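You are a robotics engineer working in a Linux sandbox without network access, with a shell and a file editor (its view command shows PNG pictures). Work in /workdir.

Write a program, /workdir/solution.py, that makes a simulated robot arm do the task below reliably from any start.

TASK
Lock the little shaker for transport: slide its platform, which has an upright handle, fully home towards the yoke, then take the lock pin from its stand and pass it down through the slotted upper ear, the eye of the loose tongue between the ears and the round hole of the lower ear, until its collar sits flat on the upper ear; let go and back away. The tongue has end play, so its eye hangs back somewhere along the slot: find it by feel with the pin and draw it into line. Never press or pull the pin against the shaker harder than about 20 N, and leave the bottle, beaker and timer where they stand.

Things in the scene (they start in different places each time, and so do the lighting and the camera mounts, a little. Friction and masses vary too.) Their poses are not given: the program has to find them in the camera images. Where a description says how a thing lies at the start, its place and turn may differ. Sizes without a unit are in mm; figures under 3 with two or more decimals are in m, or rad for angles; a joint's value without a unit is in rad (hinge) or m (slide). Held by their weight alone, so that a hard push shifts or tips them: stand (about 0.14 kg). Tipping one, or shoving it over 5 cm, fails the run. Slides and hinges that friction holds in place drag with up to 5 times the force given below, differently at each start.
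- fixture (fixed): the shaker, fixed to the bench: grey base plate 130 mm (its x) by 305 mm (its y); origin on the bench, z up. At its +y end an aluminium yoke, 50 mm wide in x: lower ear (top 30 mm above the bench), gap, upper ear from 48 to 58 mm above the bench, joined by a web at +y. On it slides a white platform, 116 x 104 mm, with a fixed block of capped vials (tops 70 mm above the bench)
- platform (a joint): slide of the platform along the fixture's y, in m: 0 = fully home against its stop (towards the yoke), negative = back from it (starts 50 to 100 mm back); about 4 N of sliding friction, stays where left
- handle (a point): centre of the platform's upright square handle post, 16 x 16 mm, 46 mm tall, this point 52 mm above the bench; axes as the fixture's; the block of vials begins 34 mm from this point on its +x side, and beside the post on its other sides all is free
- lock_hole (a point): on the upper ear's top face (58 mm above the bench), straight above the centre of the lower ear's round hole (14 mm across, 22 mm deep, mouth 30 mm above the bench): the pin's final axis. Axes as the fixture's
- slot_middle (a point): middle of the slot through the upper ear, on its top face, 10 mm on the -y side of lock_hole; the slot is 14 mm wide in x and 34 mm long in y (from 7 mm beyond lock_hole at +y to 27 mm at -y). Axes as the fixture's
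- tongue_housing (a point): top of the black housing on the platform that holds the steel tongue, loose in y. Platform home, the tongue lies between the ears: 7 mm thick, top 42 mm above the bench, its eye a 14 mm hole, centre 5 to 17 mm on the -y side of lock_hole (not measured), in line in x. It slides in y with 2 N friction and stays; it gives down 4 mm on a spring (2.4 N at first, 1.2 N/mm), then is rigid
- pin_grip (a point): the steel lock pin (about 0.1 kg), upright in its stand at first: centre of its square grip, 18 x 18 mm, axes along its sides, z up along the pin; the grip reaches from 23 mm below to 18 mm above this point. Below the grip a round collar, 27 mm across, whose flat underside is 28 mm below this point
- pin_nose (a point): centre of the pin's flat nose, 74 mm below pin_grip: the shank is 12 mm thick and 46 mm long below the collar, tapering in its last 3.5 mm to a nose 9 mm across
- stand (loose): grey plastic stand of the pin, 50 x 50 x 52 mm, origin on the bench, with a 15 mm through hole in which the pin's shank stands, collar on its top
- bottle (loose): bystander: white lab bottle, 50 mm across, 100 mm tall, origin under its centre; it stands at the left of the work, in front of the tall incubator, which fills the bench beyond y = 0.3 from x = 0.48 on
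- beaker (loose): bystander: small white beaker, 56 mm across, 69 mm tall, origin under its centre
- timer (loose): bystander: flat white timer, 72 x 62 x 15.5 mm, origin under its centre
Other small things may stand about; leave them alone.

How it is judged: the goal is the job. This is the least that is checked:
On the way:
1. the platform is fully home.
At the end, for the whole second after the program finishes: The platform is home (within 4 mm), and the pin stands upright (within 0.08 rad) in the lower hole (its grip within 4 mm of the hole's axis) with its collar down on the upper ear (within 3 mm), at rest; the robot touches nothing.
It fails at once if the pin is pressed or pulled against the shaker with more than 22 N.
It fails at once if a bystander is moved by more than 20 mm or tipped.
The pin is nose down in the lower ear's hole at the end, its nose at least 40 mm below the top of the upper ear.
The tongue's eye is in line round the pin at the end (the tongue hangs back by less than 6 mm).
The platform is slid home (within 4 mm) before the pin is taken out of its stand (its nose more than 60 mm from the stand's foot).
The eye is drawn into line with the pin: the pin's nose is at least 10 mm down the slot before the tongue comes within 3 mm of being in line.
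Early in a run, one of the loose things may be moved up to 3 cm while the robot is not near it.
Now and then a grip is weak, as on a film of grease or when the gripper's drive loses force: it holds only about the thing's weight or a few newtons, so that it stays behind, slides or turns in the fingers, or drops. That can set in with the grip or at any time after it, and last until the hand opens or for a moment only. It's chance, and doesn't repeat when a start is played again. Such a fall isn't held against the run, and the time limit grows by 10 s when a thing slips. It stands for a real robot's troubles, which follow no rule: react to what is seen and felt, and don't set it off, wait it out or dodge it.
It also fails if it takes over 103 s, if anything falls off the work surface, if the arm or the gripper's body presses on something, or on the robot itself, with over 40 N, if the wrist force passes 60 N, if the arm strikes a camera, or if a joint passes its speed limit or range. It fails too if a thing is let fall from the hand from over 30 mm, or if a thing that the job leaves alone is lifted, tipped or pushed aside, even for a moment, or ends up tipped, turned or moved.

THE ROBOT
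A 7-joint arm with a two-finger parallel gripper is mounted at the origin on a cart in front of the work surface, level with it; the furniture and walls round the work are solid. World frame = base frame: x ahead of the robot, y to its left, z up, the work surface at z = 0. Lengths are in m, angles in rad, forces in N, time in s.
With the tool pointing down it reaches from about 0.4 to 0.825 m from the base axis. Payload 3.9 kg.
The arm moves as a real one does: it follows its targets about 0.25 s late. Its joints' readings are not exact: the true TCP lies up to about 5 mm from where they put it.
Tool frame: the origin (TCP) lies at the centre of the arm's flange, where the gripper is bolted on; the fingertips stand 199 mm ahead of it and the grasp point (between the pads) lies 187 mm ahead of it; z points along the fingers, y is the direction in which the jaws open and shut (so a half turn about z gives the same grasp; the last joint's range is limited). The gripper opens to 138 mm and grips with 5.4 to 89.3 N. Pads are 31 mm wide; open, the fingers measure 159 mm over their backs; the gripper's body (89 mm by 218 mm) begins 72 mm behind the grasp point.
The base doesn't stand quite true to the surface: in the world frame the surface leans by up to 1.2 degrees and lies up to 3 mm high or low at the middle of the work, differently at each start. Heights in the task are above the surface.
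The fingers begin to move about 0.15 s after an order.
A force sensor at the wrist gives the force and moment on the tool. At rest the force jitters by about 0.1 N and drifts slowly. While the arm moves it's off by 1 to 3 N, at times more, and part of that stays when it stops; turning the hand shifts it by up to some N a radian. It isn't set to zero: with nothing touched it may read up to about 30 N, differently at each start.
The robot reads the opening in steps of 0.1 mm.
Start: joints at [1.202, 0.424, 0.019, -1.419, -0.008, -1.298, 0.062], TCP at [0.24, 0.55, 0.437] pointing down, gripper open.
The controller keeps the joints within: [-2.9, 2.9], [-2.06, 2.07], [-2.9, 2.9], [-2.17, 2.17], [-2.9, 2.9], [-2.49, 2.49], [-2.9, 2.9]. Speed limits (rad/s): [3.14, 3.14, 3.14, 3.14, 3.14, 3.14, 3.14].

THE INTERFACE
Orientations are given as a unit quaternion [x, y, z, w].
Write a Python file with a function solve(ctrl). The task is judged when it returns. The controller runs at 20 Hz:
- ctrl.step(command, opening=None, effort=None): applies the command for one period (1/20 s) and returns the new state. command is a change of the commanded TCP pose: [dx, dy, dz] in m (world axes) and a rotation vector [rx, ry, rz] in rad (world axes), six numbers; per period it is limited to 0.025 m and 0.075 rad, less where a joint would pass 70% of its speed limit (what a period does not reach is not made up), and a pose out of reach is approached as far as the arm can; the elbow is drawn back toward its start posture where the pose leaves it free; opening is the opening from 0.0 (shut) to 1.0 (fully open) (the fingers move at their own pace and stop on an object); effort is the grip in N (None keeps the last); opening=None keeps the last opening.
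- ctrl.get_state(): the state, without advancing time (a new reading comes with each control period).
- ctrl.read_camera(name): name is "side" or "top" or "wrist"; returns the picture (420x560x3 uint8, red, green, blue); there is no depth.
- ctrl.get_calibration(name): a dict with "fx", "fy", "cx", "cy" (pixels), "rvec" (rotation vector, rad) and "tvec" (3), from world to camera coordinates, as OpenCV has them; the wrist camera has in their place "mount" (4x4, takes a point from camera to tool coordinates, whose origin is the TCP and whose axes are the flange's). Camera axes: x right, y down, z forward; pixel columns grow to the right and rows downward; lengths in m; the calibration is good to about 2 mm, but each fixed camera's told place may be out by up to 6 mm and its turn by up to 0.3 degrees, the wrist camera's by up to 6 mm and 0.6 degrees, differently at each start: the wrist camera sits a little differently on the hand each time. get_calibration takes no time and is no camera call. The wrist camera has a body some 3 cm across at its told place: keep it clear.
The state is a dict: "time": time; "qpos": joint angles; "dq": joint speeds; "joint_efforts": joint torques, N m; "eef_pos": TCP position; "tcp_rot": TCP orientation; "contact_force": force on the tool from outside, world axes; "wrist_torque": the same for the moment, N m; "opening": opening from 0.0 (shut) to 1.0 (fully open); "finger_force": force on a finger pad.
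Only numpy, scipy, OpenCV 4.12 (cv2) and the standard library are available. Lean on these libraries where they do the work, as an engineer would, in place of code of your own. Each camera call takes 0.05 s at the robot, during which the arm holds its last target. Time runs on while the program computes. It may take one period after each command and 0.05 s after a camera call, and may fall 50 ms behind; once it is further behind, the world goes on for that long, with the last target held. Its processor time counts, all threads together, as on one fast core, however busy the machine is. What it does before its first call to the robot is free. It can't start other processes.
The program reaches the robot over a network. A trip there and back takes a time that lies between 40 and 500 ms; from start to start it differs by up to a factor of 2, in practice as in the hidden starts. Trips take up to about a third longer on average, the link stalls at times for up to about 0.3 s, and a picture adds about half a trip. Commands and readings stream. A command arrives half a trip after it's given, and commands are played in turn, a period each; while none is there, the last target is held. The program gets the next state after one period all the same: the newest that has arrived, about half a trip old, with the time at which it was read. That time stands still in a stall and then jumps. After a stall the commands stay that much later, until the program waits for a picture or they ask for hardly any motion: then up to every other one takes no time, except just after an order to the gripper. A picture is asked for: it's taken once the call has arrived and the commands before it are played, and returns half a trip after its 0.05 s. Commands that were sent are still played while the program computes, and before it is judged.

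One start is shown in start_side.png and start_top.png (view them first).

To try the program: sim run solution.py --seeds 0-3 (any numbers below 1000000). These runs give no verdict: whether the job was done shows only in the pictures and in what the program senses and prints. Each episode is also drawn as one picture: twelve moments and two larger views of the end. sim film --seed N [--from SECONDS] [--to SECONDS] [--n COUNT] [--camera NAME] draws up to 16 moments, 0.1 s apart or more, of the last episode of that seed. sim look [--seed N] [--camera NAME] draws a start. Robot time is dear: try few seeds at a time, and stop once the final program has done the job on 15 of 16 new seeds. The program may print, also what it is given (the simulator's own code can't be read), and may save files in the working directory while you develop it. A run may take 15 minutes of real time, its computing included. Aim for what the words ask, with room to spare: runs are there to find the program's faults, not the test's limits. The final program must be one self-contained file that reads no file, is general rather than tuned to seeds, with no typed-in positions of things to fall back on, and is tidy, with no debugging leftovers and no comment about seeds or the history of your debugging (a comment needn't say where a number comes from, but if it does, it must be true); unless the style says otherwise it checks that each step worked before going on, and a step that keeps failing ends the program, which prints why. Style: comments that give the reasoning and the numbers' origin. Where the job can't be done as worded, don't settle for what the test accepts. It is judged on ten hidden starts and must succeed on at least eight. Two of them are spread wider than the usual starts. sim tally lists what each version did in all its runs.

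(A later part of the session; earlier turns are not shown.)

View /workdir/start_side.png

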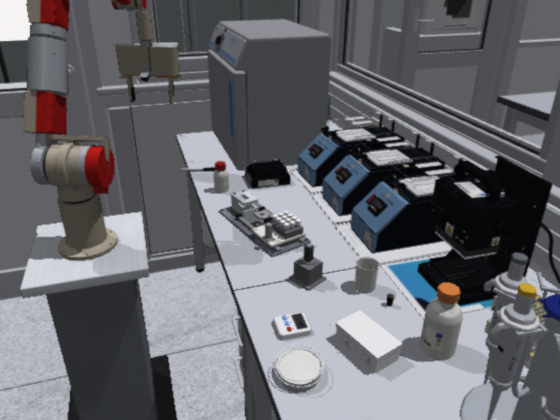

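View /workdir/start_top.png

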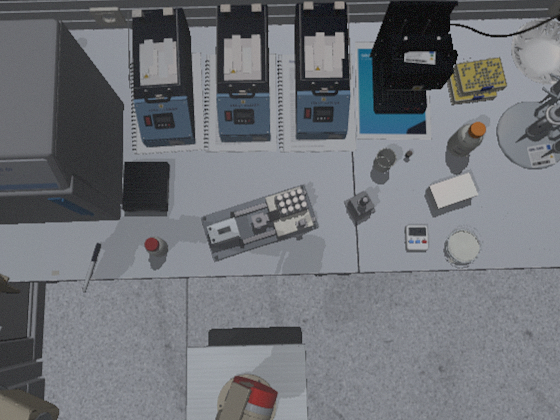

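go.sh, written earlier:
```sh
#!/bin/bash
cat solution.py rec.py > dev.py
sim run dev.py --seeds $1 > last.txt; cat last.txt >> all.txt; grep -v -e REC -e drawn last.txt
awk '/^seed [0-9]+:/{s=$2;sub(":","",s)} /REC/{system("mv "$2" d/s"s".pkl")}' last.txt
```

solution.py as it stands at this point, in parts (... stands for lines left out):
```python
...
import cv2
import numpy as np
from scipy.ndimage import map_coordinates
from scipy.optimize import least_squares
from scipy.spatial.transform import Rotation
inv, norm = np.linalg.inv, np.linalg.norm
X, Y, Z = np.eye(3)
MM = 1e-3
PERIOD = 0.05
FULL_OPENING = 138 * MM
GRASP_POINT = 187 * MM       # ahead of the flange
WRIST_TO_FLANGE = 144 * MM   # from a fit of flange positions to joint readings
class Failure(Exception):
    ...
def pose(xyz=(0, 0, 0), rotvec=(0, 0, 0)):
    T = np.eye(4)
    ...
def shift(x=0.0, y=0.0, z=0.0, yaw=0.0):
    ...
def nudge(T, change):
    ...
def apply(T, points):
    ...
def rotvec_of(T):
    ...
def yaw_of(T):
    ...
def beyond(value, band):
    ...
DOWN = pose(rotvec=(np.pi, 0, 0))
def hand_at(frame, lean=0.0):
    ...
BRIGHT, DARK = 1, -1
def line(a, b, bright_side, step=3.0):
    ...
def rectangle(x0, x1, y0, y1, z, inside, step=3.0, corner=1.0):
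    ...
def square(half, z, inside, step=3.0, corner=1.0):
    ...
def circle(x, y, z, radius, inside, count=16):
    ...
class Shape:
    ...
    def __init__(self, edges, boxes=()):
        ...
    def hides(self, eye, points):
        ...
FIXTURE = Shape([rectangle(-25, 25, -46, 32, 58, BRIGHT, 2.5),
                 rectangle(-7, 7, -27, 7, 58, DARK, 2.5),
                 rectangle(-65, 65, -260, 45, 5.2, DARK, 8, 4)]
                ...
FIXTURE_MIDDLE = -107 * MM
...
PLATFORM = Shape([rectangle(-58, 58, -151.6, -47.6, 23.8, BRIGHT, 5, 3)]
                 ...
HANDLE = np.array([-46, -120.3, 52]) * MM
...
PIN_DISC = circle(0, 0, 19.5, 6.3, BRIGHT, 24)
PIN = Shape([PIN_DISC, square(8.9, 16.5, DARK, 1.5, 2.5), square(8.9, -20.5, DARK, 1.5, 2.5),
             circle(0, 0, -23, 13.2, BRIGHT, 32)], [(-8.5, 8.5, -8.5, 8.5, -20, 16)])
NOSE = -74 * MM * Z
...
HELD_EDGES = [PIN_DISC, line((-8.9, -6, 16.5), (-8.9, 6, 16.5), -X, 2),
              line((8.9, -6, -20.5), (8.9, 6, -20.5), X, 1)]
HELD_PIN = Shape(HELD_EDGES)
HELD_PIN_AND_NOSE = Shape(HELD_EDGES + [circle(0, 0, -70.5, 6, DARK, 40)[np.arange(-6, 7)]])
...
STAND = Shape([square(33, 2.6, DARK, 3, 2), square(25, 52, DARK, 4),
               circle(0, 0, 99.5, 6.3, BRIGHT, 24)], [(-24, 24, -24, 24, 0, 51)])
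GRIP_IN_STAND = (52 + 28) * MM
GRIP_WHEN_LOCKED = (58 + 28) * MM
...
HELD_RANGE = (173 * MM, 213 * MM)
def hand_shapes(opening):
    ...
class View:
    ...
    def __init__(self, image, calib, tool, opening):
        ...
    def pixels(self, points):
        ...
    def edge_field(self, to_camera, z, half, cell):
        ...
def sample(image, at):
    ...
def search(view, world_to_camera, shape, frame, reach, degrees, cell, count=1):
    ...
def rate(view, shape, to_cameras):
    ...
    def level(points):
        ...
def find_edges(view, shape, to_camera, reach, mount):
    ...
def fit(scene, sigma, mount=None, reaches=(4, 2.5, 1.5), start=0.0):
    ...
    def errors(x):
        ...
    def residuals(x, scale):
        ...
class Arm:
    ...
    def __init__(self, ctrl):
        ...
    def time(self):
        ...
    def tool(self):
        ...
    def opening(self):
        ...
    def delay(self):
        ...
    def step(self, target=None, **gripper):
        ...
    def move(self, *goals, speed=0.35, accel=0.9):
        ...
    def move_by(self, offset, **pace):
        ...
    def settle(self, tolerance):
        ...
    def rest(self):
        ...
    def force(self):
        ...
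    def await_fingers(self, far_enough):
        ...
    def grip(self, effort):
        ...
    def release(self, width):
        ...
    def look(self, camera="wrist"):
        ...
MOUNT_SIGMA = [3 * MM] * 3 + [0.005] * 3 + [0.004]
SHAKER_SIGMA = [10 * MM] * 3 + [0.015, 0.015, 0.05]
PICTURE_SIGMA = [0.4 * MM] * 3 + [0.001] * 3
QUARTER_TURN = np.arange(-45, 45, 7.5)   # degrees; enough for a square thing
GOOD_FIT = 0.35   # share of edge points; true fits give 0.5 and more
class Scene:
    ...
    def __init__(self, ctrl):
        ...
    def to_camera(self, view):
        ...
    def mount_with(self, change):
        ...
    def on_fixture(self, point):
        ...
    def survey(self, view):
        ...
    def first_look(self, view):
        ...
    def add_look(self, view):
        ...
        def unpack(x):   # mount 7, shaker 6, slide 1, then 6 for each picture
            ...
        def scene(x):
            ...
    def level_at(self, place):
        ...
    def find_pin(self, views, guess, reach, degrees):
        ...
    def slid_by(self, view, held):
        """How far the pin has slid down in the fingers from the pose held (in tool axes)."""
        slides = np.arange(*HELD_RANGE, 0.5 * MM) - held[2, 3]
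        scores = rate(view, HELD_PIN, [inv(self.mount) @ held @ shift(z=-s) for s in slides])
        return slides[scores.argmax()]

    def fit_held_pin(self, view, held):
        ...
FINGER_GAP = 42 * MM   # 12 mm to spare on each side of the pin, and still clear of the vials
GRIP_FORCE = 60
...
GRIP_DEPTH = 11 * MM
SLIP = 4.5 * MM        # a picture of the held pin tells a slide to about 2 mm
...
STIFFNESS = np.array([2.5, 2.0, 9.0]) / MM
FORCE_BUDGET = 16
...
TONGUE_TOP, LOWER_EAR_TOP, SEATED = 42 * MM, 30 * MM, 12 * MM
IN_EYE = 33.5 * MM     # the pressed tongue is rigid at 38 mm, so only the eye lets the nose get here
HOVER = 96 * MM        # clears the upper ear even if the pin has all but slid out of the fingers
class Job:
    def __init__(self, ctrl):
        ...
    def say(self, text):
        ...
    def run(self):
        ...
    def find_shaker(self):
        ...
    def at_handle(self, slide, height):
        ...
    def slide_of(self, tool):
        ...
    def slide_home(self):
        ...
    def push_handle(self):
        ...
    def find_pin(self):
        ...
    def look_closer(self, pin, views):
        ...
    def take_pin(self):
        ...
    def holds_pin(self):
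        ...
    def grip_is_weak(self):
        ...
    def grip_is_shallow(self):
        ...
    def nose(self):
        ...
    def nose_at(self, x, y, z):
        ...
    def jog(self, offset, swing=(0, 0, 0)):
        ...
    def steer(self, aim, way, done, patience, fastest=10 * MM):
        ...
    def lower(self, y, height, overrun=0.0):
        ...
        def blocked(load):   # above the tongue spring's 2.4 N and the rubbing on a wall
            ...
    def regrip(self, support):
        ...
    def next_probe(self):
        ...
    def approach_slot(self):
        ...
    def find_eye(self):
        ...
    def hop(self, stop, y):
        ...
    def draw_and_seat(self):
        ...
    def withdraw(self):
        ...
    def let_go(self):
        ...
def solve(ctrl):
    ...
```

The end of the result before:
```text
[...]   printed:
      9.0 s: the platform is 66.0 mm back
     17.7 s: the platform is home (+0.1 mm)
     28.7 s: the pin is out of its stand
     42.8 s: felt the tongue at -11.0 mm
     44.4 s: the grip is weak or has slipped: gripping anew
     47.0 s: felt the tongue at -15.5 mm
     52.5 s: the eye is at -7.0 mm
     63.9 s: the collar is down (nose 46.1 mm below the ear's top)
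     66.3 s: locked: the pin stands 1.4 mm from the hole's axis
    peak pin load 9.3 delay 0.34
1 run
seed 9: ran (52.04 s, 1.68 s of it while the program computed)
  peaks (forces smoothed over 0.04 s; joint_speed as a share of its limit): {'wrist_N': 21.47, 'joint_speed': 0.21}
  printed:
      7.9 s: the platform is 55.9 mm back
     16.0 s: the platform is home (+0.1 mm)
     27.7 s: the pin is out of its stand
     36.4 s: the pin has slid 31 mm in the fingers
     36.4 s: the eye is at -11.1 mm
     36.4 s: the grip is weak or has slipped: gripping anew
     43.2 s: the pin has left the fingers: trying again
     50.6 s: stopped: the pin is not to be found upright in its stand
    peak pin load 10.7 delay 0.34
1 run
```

```bash
cd /workdir; cat > t7.py <<'E'
import pickle,numpy as np
from solution import *
np.set_printoptions(precision=2,suppress=True,linewidth=200)
def tool(s): return pose(s['eef_pos'],Rotation.from_quat(s['tcp_rot']).as_rotvec())
for sd in (2,3,5,7,9,11):
    L,S,T=pickle.load(open(f'd/s{sd}.pkl','rb'))
    class C:
        def get_calibration(s,n): return [x[3] for x in S if x[0]==n][0]
    V=[View(x[1],x[3],tool(x[2]),x[2]['opening']*.138) for x in S];sc=Scene(C())
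    sc.survey(V[0]);sc.first_look(V[1]);sc.add_look(V[2]);sc.add_look(V[3])
    for v,x in zip(V,S):
        if 17<x[2]['opening']*138<19:
            o=[]
            for dx in (-5,-3,-2,-1,0,1,2,3,5):
                zs=np.arange(173,213,.5);r=rate(v,HELD_PIN,[inv(sc.mount)@shift(x=(dx+.4)*MM,z=z*MM)@DOWN for z in zs]);o.append('%.0f:%.2f'%(zs[r.argmax()],r.max()))
            print(sd,round(x[2]['time']),*o)
E
OMP_NUM_THREADS=1 python3 t7.py
```

```text
2 27 186:0.60 182:0.83 180:0.88 179:0.91 178:0.92 176:0.92 174:0.89 173:0.80 173:0.11
2 32 186:0.61 182:0.84 180:0.88 179:0.90 178:0.92 176:0.92 174:0.88 173:0.79 200:0.24
2 41 186:0.61 182:0.84 180:0.88 179:0.90 178:0.91 176:0.91 174:0.88 173:0.78 192:0.27
2 46 186:0.60 182:0.83 180:0.87 179:0.90 178:0.91 176:0.91 174:0.88 173:0.78 199:0.21
2 54 186:0.63 182:0.85 180:0.89 179:0.91 178:0.92 176:0.91 174:0.88 173:0.78 184:0.26
2 63 186:0.61 182:0.84 180:0.88 179:0.90 178:0.92 176:0.91 174:0.88 173:0.77 181:0.27
3 27 186:0.48 180:0.75 178:0.83 177:0.87 176:0.89 174:0.89 173:0.78 173:0.24 191:0.08
3 31 186:0.48 180:0.72 178:0.84 177:0.88 175:0.89 174:0.89 173:0.74 173:0.23 202:0.12
3 41 186:0.47 180:0.72 178:0.84 177:0.87 175:0.89 174:0.89 173:0.73 173:0.23 188:0.15
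3 50 186:0.48 180:0.72 178:0.83 177:0.87 175:0.88 174:0.88 173:0.73 173:0.22 179:0.16
5 28 186:0.70 182:0.93 180:0.95 178:0.96 177:0.96 175:0.95 173:0.90 173:0.41 186:0.12
5 33 186:0.73 182:0.92 180:0.94 178:0.95 177:0.95 175:0.94 173:0.88 173:0.38 201:0.27
5 43 184:0.75 180:0.89 178:0.93 176:0.95 175:0.95 173:0.93 173:0.38 194:0.28 188:0.23
5 47 186:0.93 182:0.94 180:0.94 179:0.93 177:0.90 175:0.83 173:0.71 173:0.48 187:0.25
5 53 186:0.93 182:0.94 180:0.94 179:0.93 177:0.89 175:0.82 173:0.70 173:0.47 186:0.25
5 64 186:0.93 182:0.94 180:0.94 179:0.93 177:0.89 175:0.82 173:0.71 173:0.47 178:0.36
7 26 186:0.53 182:0.78 180:0.85 178:0.89 177:0.91 176:0.90 174:0.85 173:0.62 200:0.18
7 31 186:0.55 182:0.79 180:0.83 178:0.88 177:0.90 176:0.89 174:0.83 173:0.62 200:0.20
7 40 186:0.55 182:0.79 180:0.84 178:0.88 177:0.90 176:0.89 174:0.83 173:0.61 194:0.24
7 48 186:0.57 182:0.78 180:0.84 178:0.88 177:0.89 176:0.88 174:0.83 173:0.63 180:0.29
9 27 184:0.71 180:0.87 178:0.90 177:0.90 176:0.90 174:0.88 173:0.65 192:0.24 188:0.20
9 32 184:0.53 180:0.75 178:0.80 176:0.82 174:0.83 173:0.83 173:0.49 208:0.20 200:0.20
9 36 184:0.54 180:0.75 178:0.80 176:0.82 174:0.82 173:0.82 173:0.48 202:0.17 206:0.15
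11 27 198:0.78 195:0.90 194:0.92 192:0.93 190:0.93 188:0.91 186:0.87 184:0.81 182:0.68
11 40 202:0.84 198:0.93 196:0.95 194:0.95 193:0.94 191:0.94 189:0.89 186:0.81 184:0.62
11 45 201:0.85 198:0.93 196:0.95 194:0.95 192:0.94 191:0.93 189:0.88 186:0.80 183:0.59
11 56 201:0.85 198:0.93 196:0.94 194:0.95 192:0.94 191:0.93 189:0.88 186:0.80 183:0.59
11 71 184:0.87 181:0.92 180:0.92 178:0.92 176:0.91 175:0.87 173:0.80 173:0.43 179:0.28
```

```bash
cd /workdir; python3 - <<'E'
s=open('solution.py').read()
s=s.replace("        return slides[scores.argmax()]\n","""        # The pin scores 0.8 and more; acting on a poor match would do more harm than feeling on.
        return slides[scores.argmax()] if scores.max() > 0.6 else 0.0
""")
open('solution.py','w').write(s)
E
sed -n '/where things are/,$p' solution.py; python3 -m pyflakes solution.py; awk 'length>115' solution.py
```

```bash
cd /workdir; ./go.sh 9 inj2.py
```

```text
# ------------------------------------------------------------------ where things are

# Spreads for the fits.  Mount (place, turn, focal length): half the stated limits.  Shaker: what
# the coarse search and the bench's lean leave open.  Picture: scatter of the arm's readings.
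MOUNT_SIGMA = [3 * MM] * 3 + [0.005] * 3 + [0.004]
SHAKER_SIGMA = [10 * MM] * 3 + [0.015, 0.015, 0.05]
PICTURE_SIGMA = [0.4 * MM] * 3 + [0.001] * 3
QUARTER_TURN = np.arange(-45, 45, 7.5)   # degrees; enough for a square thing
GOOD_FIT = 0.35   # share of edge points; true fits give 0.5 and more


class Scene:
    """Estimates of the wrist camera's mount, the shaker's pose and its platform's slide."""

    def __init__(self, ctrl):
        self.mount = self.told_mount = np.array(ctrl.get_calibration("wrist")["mount"])
        top = ctrl.get_calibration("top")
        self.top_camera = pose(top["tvec"], top["rvec"])
        self.fixture = self.first_guess = self.estimate = self.slide = None
        self.stands, self.views = [], []

    def to_camera(self, view):
        return inv(view.tool @ self.mount)

    def mount_with(self, change):
        return nudge(self.told_mount, change) @ np.diag([1 - change[6], 1 - change[6], 1, 1])

    def on_fixture(self, point):
        return apply(inv(self.fixture), point)

    def survey(self, view):
        """Search the bench within the arm's reach for the shaker, and list likely stands."""
        (self.fixture, score), = search(view, self.top_camera, FIXTURE, shift(0.55, 0.05), (0.2, 0.3),
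                                        np.arange(-60, 61, 3), 4 * MM)
        if score < 0.45:   # the shaker scores about 0.75, clutter about 0.3
            raise Failure("the shaker is not to be seen from above")
        # The search stops short of the incubator, so that going to look is always safe.
        places = search(view, self.top_camera, STAND, shift(0.52, -0.25), (0.19, 0.37),
                        QUARTER_TURN, 2 * MM, count=8)
        self.stands = [place for place, _ in places   # but not those on the shaker's plate
                       if (abs(self.on_fixture(place[:3, 3])[:2] - (0, FIXTURE_MIDDLE)) > (0.075, 0.165)).any()]

    def first_look(self, view):
        """Correct the mount by the open fingers, whose place is known, then find the shaker."""
        change, (share,) = fit(lambda x: [(view, view.pads, inv(self.mount_with(x)))], MOUNT_SIGMA,
                               reaches=(14, 7, 3, 1.5))
        if share < GOOD_FIT:
            raise Failure("the finger pads are not where the wrist camera should see them")
        self.mount = self.mount_with(change)
        (self.fixture, _), = search(view, self.to_camera(view), FIXTURE, self.fixture, 30 * MM,
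                                    np.arange(-4, 5), 2 * MM)
        self.first_guess, self.estimate = self.fixture, np.r_[change, np.zeros(7)]
        self.add_look(view)

    def add_look(self, view):
        """Refit mount and shaker to all pictures so far, and the slide to this one."""
        (platform, _), = search(view, self.to_camera(view), PLATFORM, self.fixture @ shift(y=-60 * MM),
                                (2 * MM, 70 * MM), [0], 1 * MM)
        slide = self.on_fixture(platform[:3, 3])[1]
        views = self.views + [view]

        def unpack(x):   # mount 7, shaker 6, slide 1, then 6 for each picture
            mount, fixture = self.mount_with(x[:7]), nudge(self.first_guess, x[7:13])
            return mount, [inv(nudge(v.tool, error) @ mount) @ fixture
                           for v, error in zip(views, x[14:].reshape(-1, 6))]

        def scene(x):
            mount, cameras = unpack(x)
            return ([(view, PLATFORM, cameras[-1] @ shift(y=slide + x[13])),
                     (views[0], views[0].pads, inv(mount))]
                    + [(v, FIXTURE, camera) for v, camera in zip(views, cameras)])

        start = np.r_[self.estimate[:13], 0, self.estimate[14:], np.zeros(6)]
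        x, shares = fit(scene, MOUNT_SIGMA + SHAKER_SIGMA + [5 * MM] + PICTURE_SIGMA * len(views),
                        self.mount, start=start)
        if min(shares[0], shares[-1]) < GOOD_FIT:
            raise Failure("the shaker's outline does not fit the wrist picture")
        self.views, self.estimate, self.slide = views, x, slide + x[13]
        self.mount, cameras = unpack(x)
        # The pose as this picture has it, so that the arm's error hereabouts cancels.
        self.fixture = view.tool @ self.mount @ cameras[-1]

    def level_at(self, place):
        """A frame on the bench under a place, square to the world's x."""
        return self.fixture @ shift(*self.on_fixture(place[:3, 3])[:2], yaw=-yaw_of(self.fixture))

    def find_pin(self, views, guess, reach, degrees):
        """The upright pin, searched for near a guess in the last view and fitted to all; or None."""
        (pin, score), = search(views[-1], self.to_camera(views[-1]), PIN, guess, reach, degrees, 0.8 * MM)
        x, shares = fit(lambda x: [(v, PIN, self.to_camera(v) @ nudge(pin, x)) for v in views],
                        [5 * MM, 5 * MM, 3 * MM, 0.003, 0.003, 0.15], self.mount)
        # The pin scores 0.45 and more even with a shadow's edge across it, clutter up to 0.35.
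        return nudge(pin, x) if score > 0.37 and shares[-1] > GOOD_FIT else None

    def slid_by(self, view, held):
        """How far the pin has slid down in the fingers from the pose held (in tool axes)."""
        slides = np.arange(*HELD_RANGE, 0.5 * MM) - held[2, 3]
        scores = rate(view, HELD_PIN, [inv(self.mount) @ held @ shift(z=-s) for s in slides])
        # The pin scores 0.8 and more; acting on a poor match would do more harm than feeling on.
        return slides[scores.argmax()] if scores.max() > 0.6 else 0.0

    def fit_held_pin(self, view, held):
        """The pin's pose in the fingers, where it can slide in x and z and turn about y."""
        to_camera = inv(self.mount)
        slips = np.array([(x * MM, 0, held[2, 3] - z, 0, turn, 0) for x in range(-5, 6)
                          for z in np.arange(*HELD_RANGE, 1 * MM) for turn in np.arange(-8, 9) * 0.025])
        scores = rate(view, HELD_PIN_AND_NOSE, [to_camera @ nudge(held, slip) for slip in slips])
        # One picture tells depth poorly.  So among like scores, put a small offset down to the
        # measurement of x, and a large one to sliding down, which gravity brings about.
        cost = (0.02 * np.minimum((slips[:, 0] / MM) ** 2, 6) + 0.03 * np.minimum(abs(slips[:, 2]) / MM, 3)
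                + 2.5 * abs(slips[:, 4]))
        guess = nudge(held, slips[np.argmax(scores - cost)])
        x, (share,) = fit(lambda x: [(view, HELD_PIN_AND_NOSE, to_camera @ guess @ pose(x[:3], x[3] * Y))],
                          [1 * MM, 0.5 * MM, 1 * MM, 0.008], reaches=(3, 1.5))
        if share < GOOD_FIT:
            raise Failure("the pin cannot be made out in the fingers")
        return guess @ pose(x[:3], x[3] * Y)


# ------------------------------------------------------------------ the job

FINGER_GAP = 42 * MM   # 12 mm to spare on each side of the pin, and still clear of the vials
GRIP_FORCE = 60
# Gripped this low, the pads' tips end 2.5 mm above the collar: the pin is held over most of its
# grip against the tongue's drag, and the collar keeps it from sliding far up.
GRIP_DEPTH = 11 * MM
SLIP = 4.5 * MM        # a picture of the held pin tells a slide to about 2 mm
# Force per travel against a rigid stop, along the shaker's x, y, z: the upper end of what touches
# showed.  The travel that is still under way when a touch is read must fit into the budget.
STIFFNESS = np.array([2.5, 2.0, 9.0]) / MM
FORCE_BUDGET = 16
# Heights of the nose above the bench.
TONGUE_TOP, LOWER_EAR_TOP, SEATED = 42 * MM, 30 * MM, 12 * MM
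IN_EYE = 33.5 * MM     # the pressed tongue is rigid at 38 mm, so only the eye lets the nose get here
HOVER = 96 * MM        # clears the upper ear even if the pin has all but slid out of the fingers


class Job:
    def __init__(self, ctrl):
        self.arm, self.scene = Arm(ctrl), Scene(ctrl)
        self.held = None      # the pin's pose in tool axes
        self.zero = None      # the force reading with the pin hanging free
        self.swung = None     # how far the wrist has been swung from upright, at the nose
        self.misses = []      # places along the slot where the nose met the tongue
        self.drawn = False    # whether the eye may have been drawn already

    def say(self, text):
        print(f"{self.arm.time:5.1f} s: {text}")

    def run(self):
        self.find_shaker()
        self.slide_home()
        for _ in range(4):
            if not self.holds_pin():
                self.take_pin()
            try:
                self.find_eye()
                self.draw_and_seat()
                break
            except Failure as failure:
                self.say(f"{failure}: trying again")
                self.withdraw()
        else:
            raise Failure("the pin cannot be put in")
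        self.let_go()

    # ---- the platform

    def find_shaker(self):
        arm, scene = self.arm, self.scene
        scene.survey(arm.look("top"))
        # Pass the incubator on the robot's side.  The hand stays turned for this first picture,
        # because pictures from different sides tell the mount's error from the shaker's place.
        aisle = hand_at(shift(0.33, 0.27, 0.25, yaw=0.9))
        middle = scene.fixture @ shift(y=-0.09, z=0.2, yaw=0.75 - yaw_of(scene.fixture))
        arm.move(aisle, hand_at(middle @ shift(x=-0.03)), speed=0.45)
        arm.rest()
        scene.first_look(arm.look())

    def at_handle(self, slide, height):
        fixture = self.scene.fixture
        # Pointing down, the arm comes no nearer than 0.4 m; leaning the hand keeps the wrist out.
        radius = min(norm(apply(fixture, HANDLE + back * Y)[:2]) for back in (0, -0.1))
        return hand_at(fixture @ shift(HANDLE[0], HANDLE[1] + slide, height),
                       lean=np.clip((0.43 - radius) / 0.25, 0, 0.3))

    def slide_of(self, tool):
        return self.scene.on_fixture(apply(tool, GRASP_POINT * Z))[1] - HANDLE[1]

    def slide_home(self):
        """The jaws close along the slide, so they push with their faces and need no friction."""
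        arm, scene = self.arm, self.scene
        arm.step(opening=FINGER_GAP / FULL_OPENING)
        arm.move(self.at_handle(scene.slide, 110 * MM))
        arm.rest()
        scene.add_look(arm.look())
        for _ in range(4):
            self.say(f"the platform is {-scene.slide / MM:.1f} mm back")
            arm.move(self.at_handle(scene.slide, 58 * MM), speed=0.15)
            arm.settle(0.8 * MM)
            if abs(arm.grip(GRIP_FORCE) - 16 * MM) < 3 * MM:
                self.push_handle()
            arm.release(FINGER_GAP)
            arm.move(self.at_handle(self.slide_of(arm.tool), 125 * MM), speed=0.25)
            arm.rest()
            scene.add_look(arm.look())
            if scene.slide > -1.2 * MM:
                self.say(f"the platform is home ({scene.slide / MM:+.1f} mm)")
                return
        raise Failure("the platform does not go home")

    def push_handle(self):
        """Push, ever slower, until the force rises with no more headway: that is the stop."""
        arm, way = self.arm, self.scene.fixture[:3, 1]
        zero, begin, speed, history = arm.force(), arm.time, 0.0, []
        while arm.time < begin + 10:
            load, now = (zero - arm.state["contact_force"]) @ way, self.slide_of(arm.tool)
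            history.append((now, load))
            then, load_then = history[max(0, len(history) - 6)]
            at_stop = now > -3 * MM and now - then < 0.5 * MM and load > load_then + 1.5
            lost = arm.opening > 22 * MM or now > 6 * MM   # the jaws were forced open
            if at_stop or lost or load > 30:               # friction is 20 N at most
                break
            speed = min(speed + 0.2 * PERIOD, np.clip(-now / (2 * arm.delay + 0.35), 0.008, 0.06))
            arm.step(pose(way * speed * PERIOD * arm.fresh) @ arm.target)
        # Take the load off, or the arm would spring forward as the jaws open.
        arm.move_by(way * (self.slide_of(arm.tool) - self.slide_of(arm.target)))

    # ---- fetching the pin

    def find_pin(self):
        """Visit the likely stands; leaves the hand just above the pin and returns the pin's pose."""
        arm, scene = self.arm, self.scene
        # From 60 mm back the camera is about over the pin, where the grip's turn shows best.
        # The second round stands elsewhere, so that the hand's shadow falls differently.
        for back in (60 * MM, 10 * MM):
            for stand in scene.stands[:3]:
                level = scene.level_at(stand)
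                arm.move(hand_at(level @ shift(-back, 16 * MM, 150 * MM)))
                arm.rest()
                first = arm.look()
                # The reach covers the top camera's error and a stand that was moved by 3 cm.
                pin = scene.find_pin([first], level @ shift(z=GRIP_IN_STAND), 50 * MM, QUARTER_TURN)
                if pin is not None:
                    pin = self.look_closer(pin, [first])
                if pin is not None:
                    scene.stands = [pin]
                    return pin
        raise Failure("the pin is not to be found upright in its stand")

    def look_closer(self, pin, views):
        """Confirm and refine the pin's pose from just above the place of the grip."""
        self.arm.move(hand_at(pin @ shift(z=45 * MM)))
        self.arm.rest()
        return self.scene.find_pin(views + [self.arm.look()], pin, 6 * MM, np.arange(-20, 21, 5))

    def take_pin(self):
        arm, scene = self.arm, self.scene
        pin = self.find_pin()
        for _ in range(4):
            up = pin[:3, 2]
            arm.move(hand_at(pin @ shift(z=-GRIP_DEPTH)), speed=0.12)
            arm.settle(0.5 * MM)
            if abs(arm.grip(GRIP_FORCE) - 18 * MM) < 1.5 * MM:
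                # The jaws centre and square the pin in y; the rest stays as it stood.
                placed = inv(arm.tool) @ pin
                self.held = pose(placed[:3, 3] * (1, 0, 1), Y * np.arctan2(-placed[0, 2], -placed[2, 2])) @ DOWN
                # See that it comes along while the stand still guides it.
                arm.move_by(25 * MM * up, speed=0.1, accel=0.5)
                arm.settle(2 * MM)
                slid = scene.slid_by(arm.look(), self.held) if self.holds_pin() else 25 * MM
                if slid < SLIP and not self.grip_is_weak():
                    arm.move_by(85 * MM * up, speed=0.2, accel=0.5)
                    self.say("the pin is out of its stand")
                    return
                arm.move_by(-np.clip(23 * MM - slid, 0, 23 * MM) * up, speed=0.05)
                arm.settle(2 * MM)
            self.say("the grip on the pin is poor: gripping anew")
            arm.release(FINGER_GAP)
            pin = self.look_closer(pin, [])
            if pin is None:
                pin = self.find_pin()
        raise Failure("the pin cannot be gripped")

    def holds_pin(self):
        return self.held is not None and self.arm.opening > 12 * MM

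    def grip_is_weak(self):
        return self.arm.state["finger_force"] < 0.7 * GRIP_FORCE

    def grip_is_shallow(self):
        return self.held[2, 3] > GRASP_POINT - GRIP_DEPTH + SLIP

    # ---- moving the pin by feel; places and forces are in the shaker's axes

    def nose(self):
        return self.scene.on_fixture(apply(self.arm.tool @ self.held, NOSE))

    def nose_at(self, x, y, z):
        return self.scene.fixture @ pose(np.array([x, y, z]) - NOSE) @ inv(self.held)

    def jog(self, offset, swing=(0, 0, 0)):
        """One period: shift the hand by offset, and move the nose by swing by turning at the wrist."""
        target, axes = self.arm.target, self.scene.fixture[:3, :3]
        wrist = apply(target, -WRIST_TO_FLANGE * Z)
        lever = apply(target @ self.held, NOSE) - wrist
        turn = np.cross(lever, axes @ swing) / (lever @ lever)
        self.arm.step(pose(wrist + axes @ offset, turn) @ pose(-wrist) @ target)

    def steer(self, aim, way, done, patience, fastest=10 * MM):
        """Advance along way, keeping to aim across it, until done(nose, load); returns both.

        The big joints stick until their target is some mm away, and small shifts then even move
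        the nose the wrong way.  So sideways errors are taken out at the wrist, which runs freely;
        9 mm of that, the most allowed, tilts the pin by only 0.023 rad.
        """
        arm, delay = self.arm, self.arm.delay
        deadline, across = arm.time + patience, 1 - abs(way)
        while arm.time < deadline:
            load = self.scene.fixture[:3, :3].T @ (arm.state["contact_force"] - self.zero)
            now = self.nose()
            if not self.holds_pin():
                raise Failure("the pin has left the fingers")
            if done(now, load):
                return now, load
            pace = min(0.6 * max((aim - now) @ way, 0) / delay + 1.5 * MM, fastest)
            if way.any() and load @ way < 2:   # backing out of a load needs no such care
                pace = min(pace, max(FORCE_BUDGET - norm(load), 0) / (STIFFNESS @ abs(way)) / delay)
            # Once the slot or the eye guides the pin, leave it its play and only yield to force.
            slack = np.array([0.8 * (now[2] < 53 * MM), 2.0 * (now[2] < 36.5 * MM), 1.5]) * MM
            error = beyond(aim - now, slack) + 1.5 * beyond(load, 2.5) / STIFFNESS
            correction = np.clip(0.5 * error / delay, -5 * MM, 5 * MM) * across
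            step = (way * pace + correction) * PERIOD * arm.fresh   # nothing blind in a stall
            swing = step * across * (1, 1, 0)
            swing[(abs(self.swung) > 9 * MM) & (swing * self.swung > 0)] = 0
            self.swung += swing
            self.jog(step * np.maximum(abs(way), Z), swing)
        raise Failure("the pin makes no headway")

    def lower(self, y, height, overrun=0.0):
        """Feel downward; returns where the nose stopped and whether something stopped it."""
        def blocked(load):   # above the tongue spring's 2.4 N and the rubbing on a wall
            return load[2] > 4.5 + 0.3 * norm(load[:2]) or norm(load) > FORCE_BUDGET - 2

        stop, load = self.steer(np.array([0, y, height]), -Z,
                                lambda now, load: blocked(load) or now[2] < height - overrun, 30)
        if blocked(load):
            self.jog(3 * MM * Z)   # call back the travel that is still under way
        # The height means little if the pin has slid in the fingers.
        slid = self.scene.slid_by(self.arm.look(), self.held)
        if abs(slid) > SLIP:
            self.say(f"the pin has slid {slid / MM:.0f} mm in the fingers")
            self.held = self.held @ shift(z=-slid)
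            stop[2] -= slid
        return stop, blocked(load)

    def regrip(self, support):
        """Let the pin stand at a height, caged by the fingers, and grip it at full depth again."""
        self.say("the grip is weak or has slipped: gripping anew")
        place = self.nose()[:2]
        self.arm.release(26 * MM)
        self.held[2, 3] = GRASP_POINT - GRIP_DEPTH
        self.steer(np.r_[place, support + 2 * MM], -Z,
                   lambda now, load: now[2] < support + 3 * MM or load[2] > 4, 15)
        self.arm.grip(GRIP_FORCE)
        self.held[2, 3] += self.nose()[2] - support

    # ---- locking

    def next_probe(self):
        """The likeliest place of the eye, given the misses; the 9 mm nose finds it within 2.5 mm."""
        eye = np.arange(-17, 0.1, 0.25) * MM
        belief = np.where(eye < -4.9 * MM, 1.0, 2.0 * self.drawn)
        for y in self.misses:
            belief[abs(eye - y) < 2.3 * MM] *= 0.1
        capture = np.exp(-((eye[:, None] - eye) / (2.3 * MM)) ** 2)
        # Of like chances take the one nearest the middle of the end play.
        return eye[np.argmax(capture @ belief - 1e-3 * abs(eye / MM + 11))]

    def approach_slot(self):
        """Measure pin and shaker in one picture, so that the camera's errors cancel; then line up."""
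        arm, scene = self.arm, self.scene
        lookout = (4 * MM, -36 * MM)   # the nose shows against the plain part of the ear
        arm.move(self.nose_at(*lookout, 115 * MM), self.nose_at(*lookout, HOVER), speed=0.3, accel=0.6)
        arm.rest()
        view = arm.look()
        if not self.holds_pin():
            raise Failure("the pin has left the fingers")
        scene.add_look(view)
        self.held = scene.fit_held_pin(view, self.held)
        y = self.next_probe()
        arm.move(self.nose_at(0, y, max(self.nose()[2] - 6 * MM, 66 * MM)), self.nose_at(0, y, 66 * MM), speed=0.12, accel=0.6)
        arm.settle(1 * MM)
        self.zero, self.swung = arm.force(), np.zeros(3)
        return y

    def find_eye(self):
        """Dab the tongue along the slot until the nose sinks in.

        Sliding on the tongue could drag it along, as its friction may be as low as 2 N.
        """
        y = self.approach_slot()
        for _ in range(9):
            stop, blocked = self.lower(y, IN_EYE)
            if stop[2] < IN_EYE + 1.5 * MM:
                self.say(f"the eye is at {stop[1] / MM:.1f} mm")
                return
            if stop[2] > TONGUE_TOP + 5 * MM:
                raise Failure("the pin missed the slot")
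            if self.grip_is_shallow():
                self.regrip(TONGUE_TOP)
            elif blocked:
                self.say(f"felt the tongue at {stop[1] / MM:.1f} mm")
                self.misses.append(stop[1])
                y = self.next_probe()
                self.hop(stop, y)
                if self.grip_is_weak():
                    self.regrip(TONGUE_TOP)
        raise Failure("the tongue's eye is not to be felt")

    def hop(self, stop, y):
        """Lift the nose off the tongue, which springs up after it, and move along the slot."""
        self.jog(4.5 * MM * Z)   # about what it takes to break the joints loose upward
        clear = stop[2] + 5.5 * MM
        self.steer(np.r_[stop[:2], clear], Z,
                   lambda now, load: now[2] > clear - 3 * MM and load[2] < 2, 8, fastest=2.5 * MM)
        begin = self.arm.time
        self.steer(np.array([0, y, clear]), 0 * Z,
                   lambda now, load: abs(now[1] - y) < 1.5 * MM or self.arm.time > begin + 3, 6)

    def draw_and_seat(self):
        """Draw the eye over the lower hole and go down; if the hole is missed, draw further."""
        for y in (0, 1.5 * MM, 3 * MM):
            if self.grip_is_weak() or self.grip_is_shallow():
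                self.regrip(LOWER_EAR_TOP)
            # The tongue drags with 10 N at most, so more than that is the slot's end.
            aim = np.array([0, y + 1 * MM, IN_EYE - 0.5 * MM])
            self.drawn = True
            self.steer(aim, Y, lambda now, load: now[1] > y or norm(load) > 13, 12)
            self.jog(-2 * MM * Y)
            self.steer(aim - 3 * MM * Y, -Y, lambda now, load: load[1] > -5, 8)
            stop, _ = self.lower(0, SEATED, overrun=6 * MM)
            if stop[2] < SEATED + 5 * MM:   # this deep, only the collar can stop it
                self.say(f"the collar is down (nose {(58 * MM - stop[2]) / MM:.1f} mm below the ear's top)")
                return
            self.say(f"the nose stopped {stop[2] / MM:.1f} mm above the bench: drawing again")
        raise Failure("the pin does not go down into the lower ear")

    def withdraw(self):
        """Get the hand clear of the shaker, with the pin if it still has it."""
        arm = self.arm
        if self.holds_pin() and self.nose()[2] < 62 * MM:
            self.steer(np.r_[0, self.nose()[1], 70 * MM], Z, lambda now, load: now[2] > 62 * MM, 25)
        if not self.holds_pin():
            self.held = None
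            arm.release(FINGER_GAP)
        arm.move_by(Z * max(0.35 - arm.tool[2, 3], 0), speed=0.15, accel=0.5)

    def let_go(self):
        arm, scene = self.arm, self.scene
        arm.release(FINGER_GAP)
        arm.move_by(60 * MM * scene.fixture[:3, 2], speed=0.2)
        arm.rest()
        pin = scene.find_pin([arm.look()], scene.fixture @ shift(z=GRIP_WHEN_LOCKED), 3 * MM, QUARTER_TURN)
        if pin is None:
            raise Failure("the pin is not seen standing in the lock hole")
        self.say(f"locked: the pin stands {norm(scene.on_fixture(pin[:3, 3])[:2]) / MM:.1f} mm from the hole's axis")


def solve(ctrl):
    job = Job(ctrl)
    try:
        job.run()
    except Failure as failure:
        job.say(f"stopped: {failure}")
        arm.move(self.nose_at(0, y, max(self.nose()[2] - 6 * MM, 66 * MM)), self.nose_at(0, y, 66 * MM), speed=0.12, accel=0.6)
        self.say(f"locked: the pin stands {norm(scene.on_fixture(pin[:3, 3])[:2]) / MM:.1f} mm from the hole's axis")
```

```text
seed 9: ran (88.93 s, 2.13 s of it while the program computed)
  peaks (forces smoothed over 0.04 s; joint_speed as a share of its limit): {'wrist_N': 21.48, 'joint_speed': 0.2}
  printed:
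      8.0 s: the platform is 55.9 mm back
     16.0 s: the platform is home (+0.0 mm)
     28.1 s: the pin is out of its stand
     37.0 s: the pin missed the slot: trying again
     48.7 s: felt the tongue at -10.9 mm
     52.2 s: felt the tongue at -15.1 mm
     57.5 s: the eye is at -6.7 mm
     59.1 s: injected: trying again
     78.7 s: the eye is at -5.1 mm
     85.2 s: the collar is down (nose 44.7 mm below the ear's top)
     87.5 s: locked: the pin stands 0.3 mm from the hole's axis
    peak pin load 13.0 delay 0.34
1 run
```

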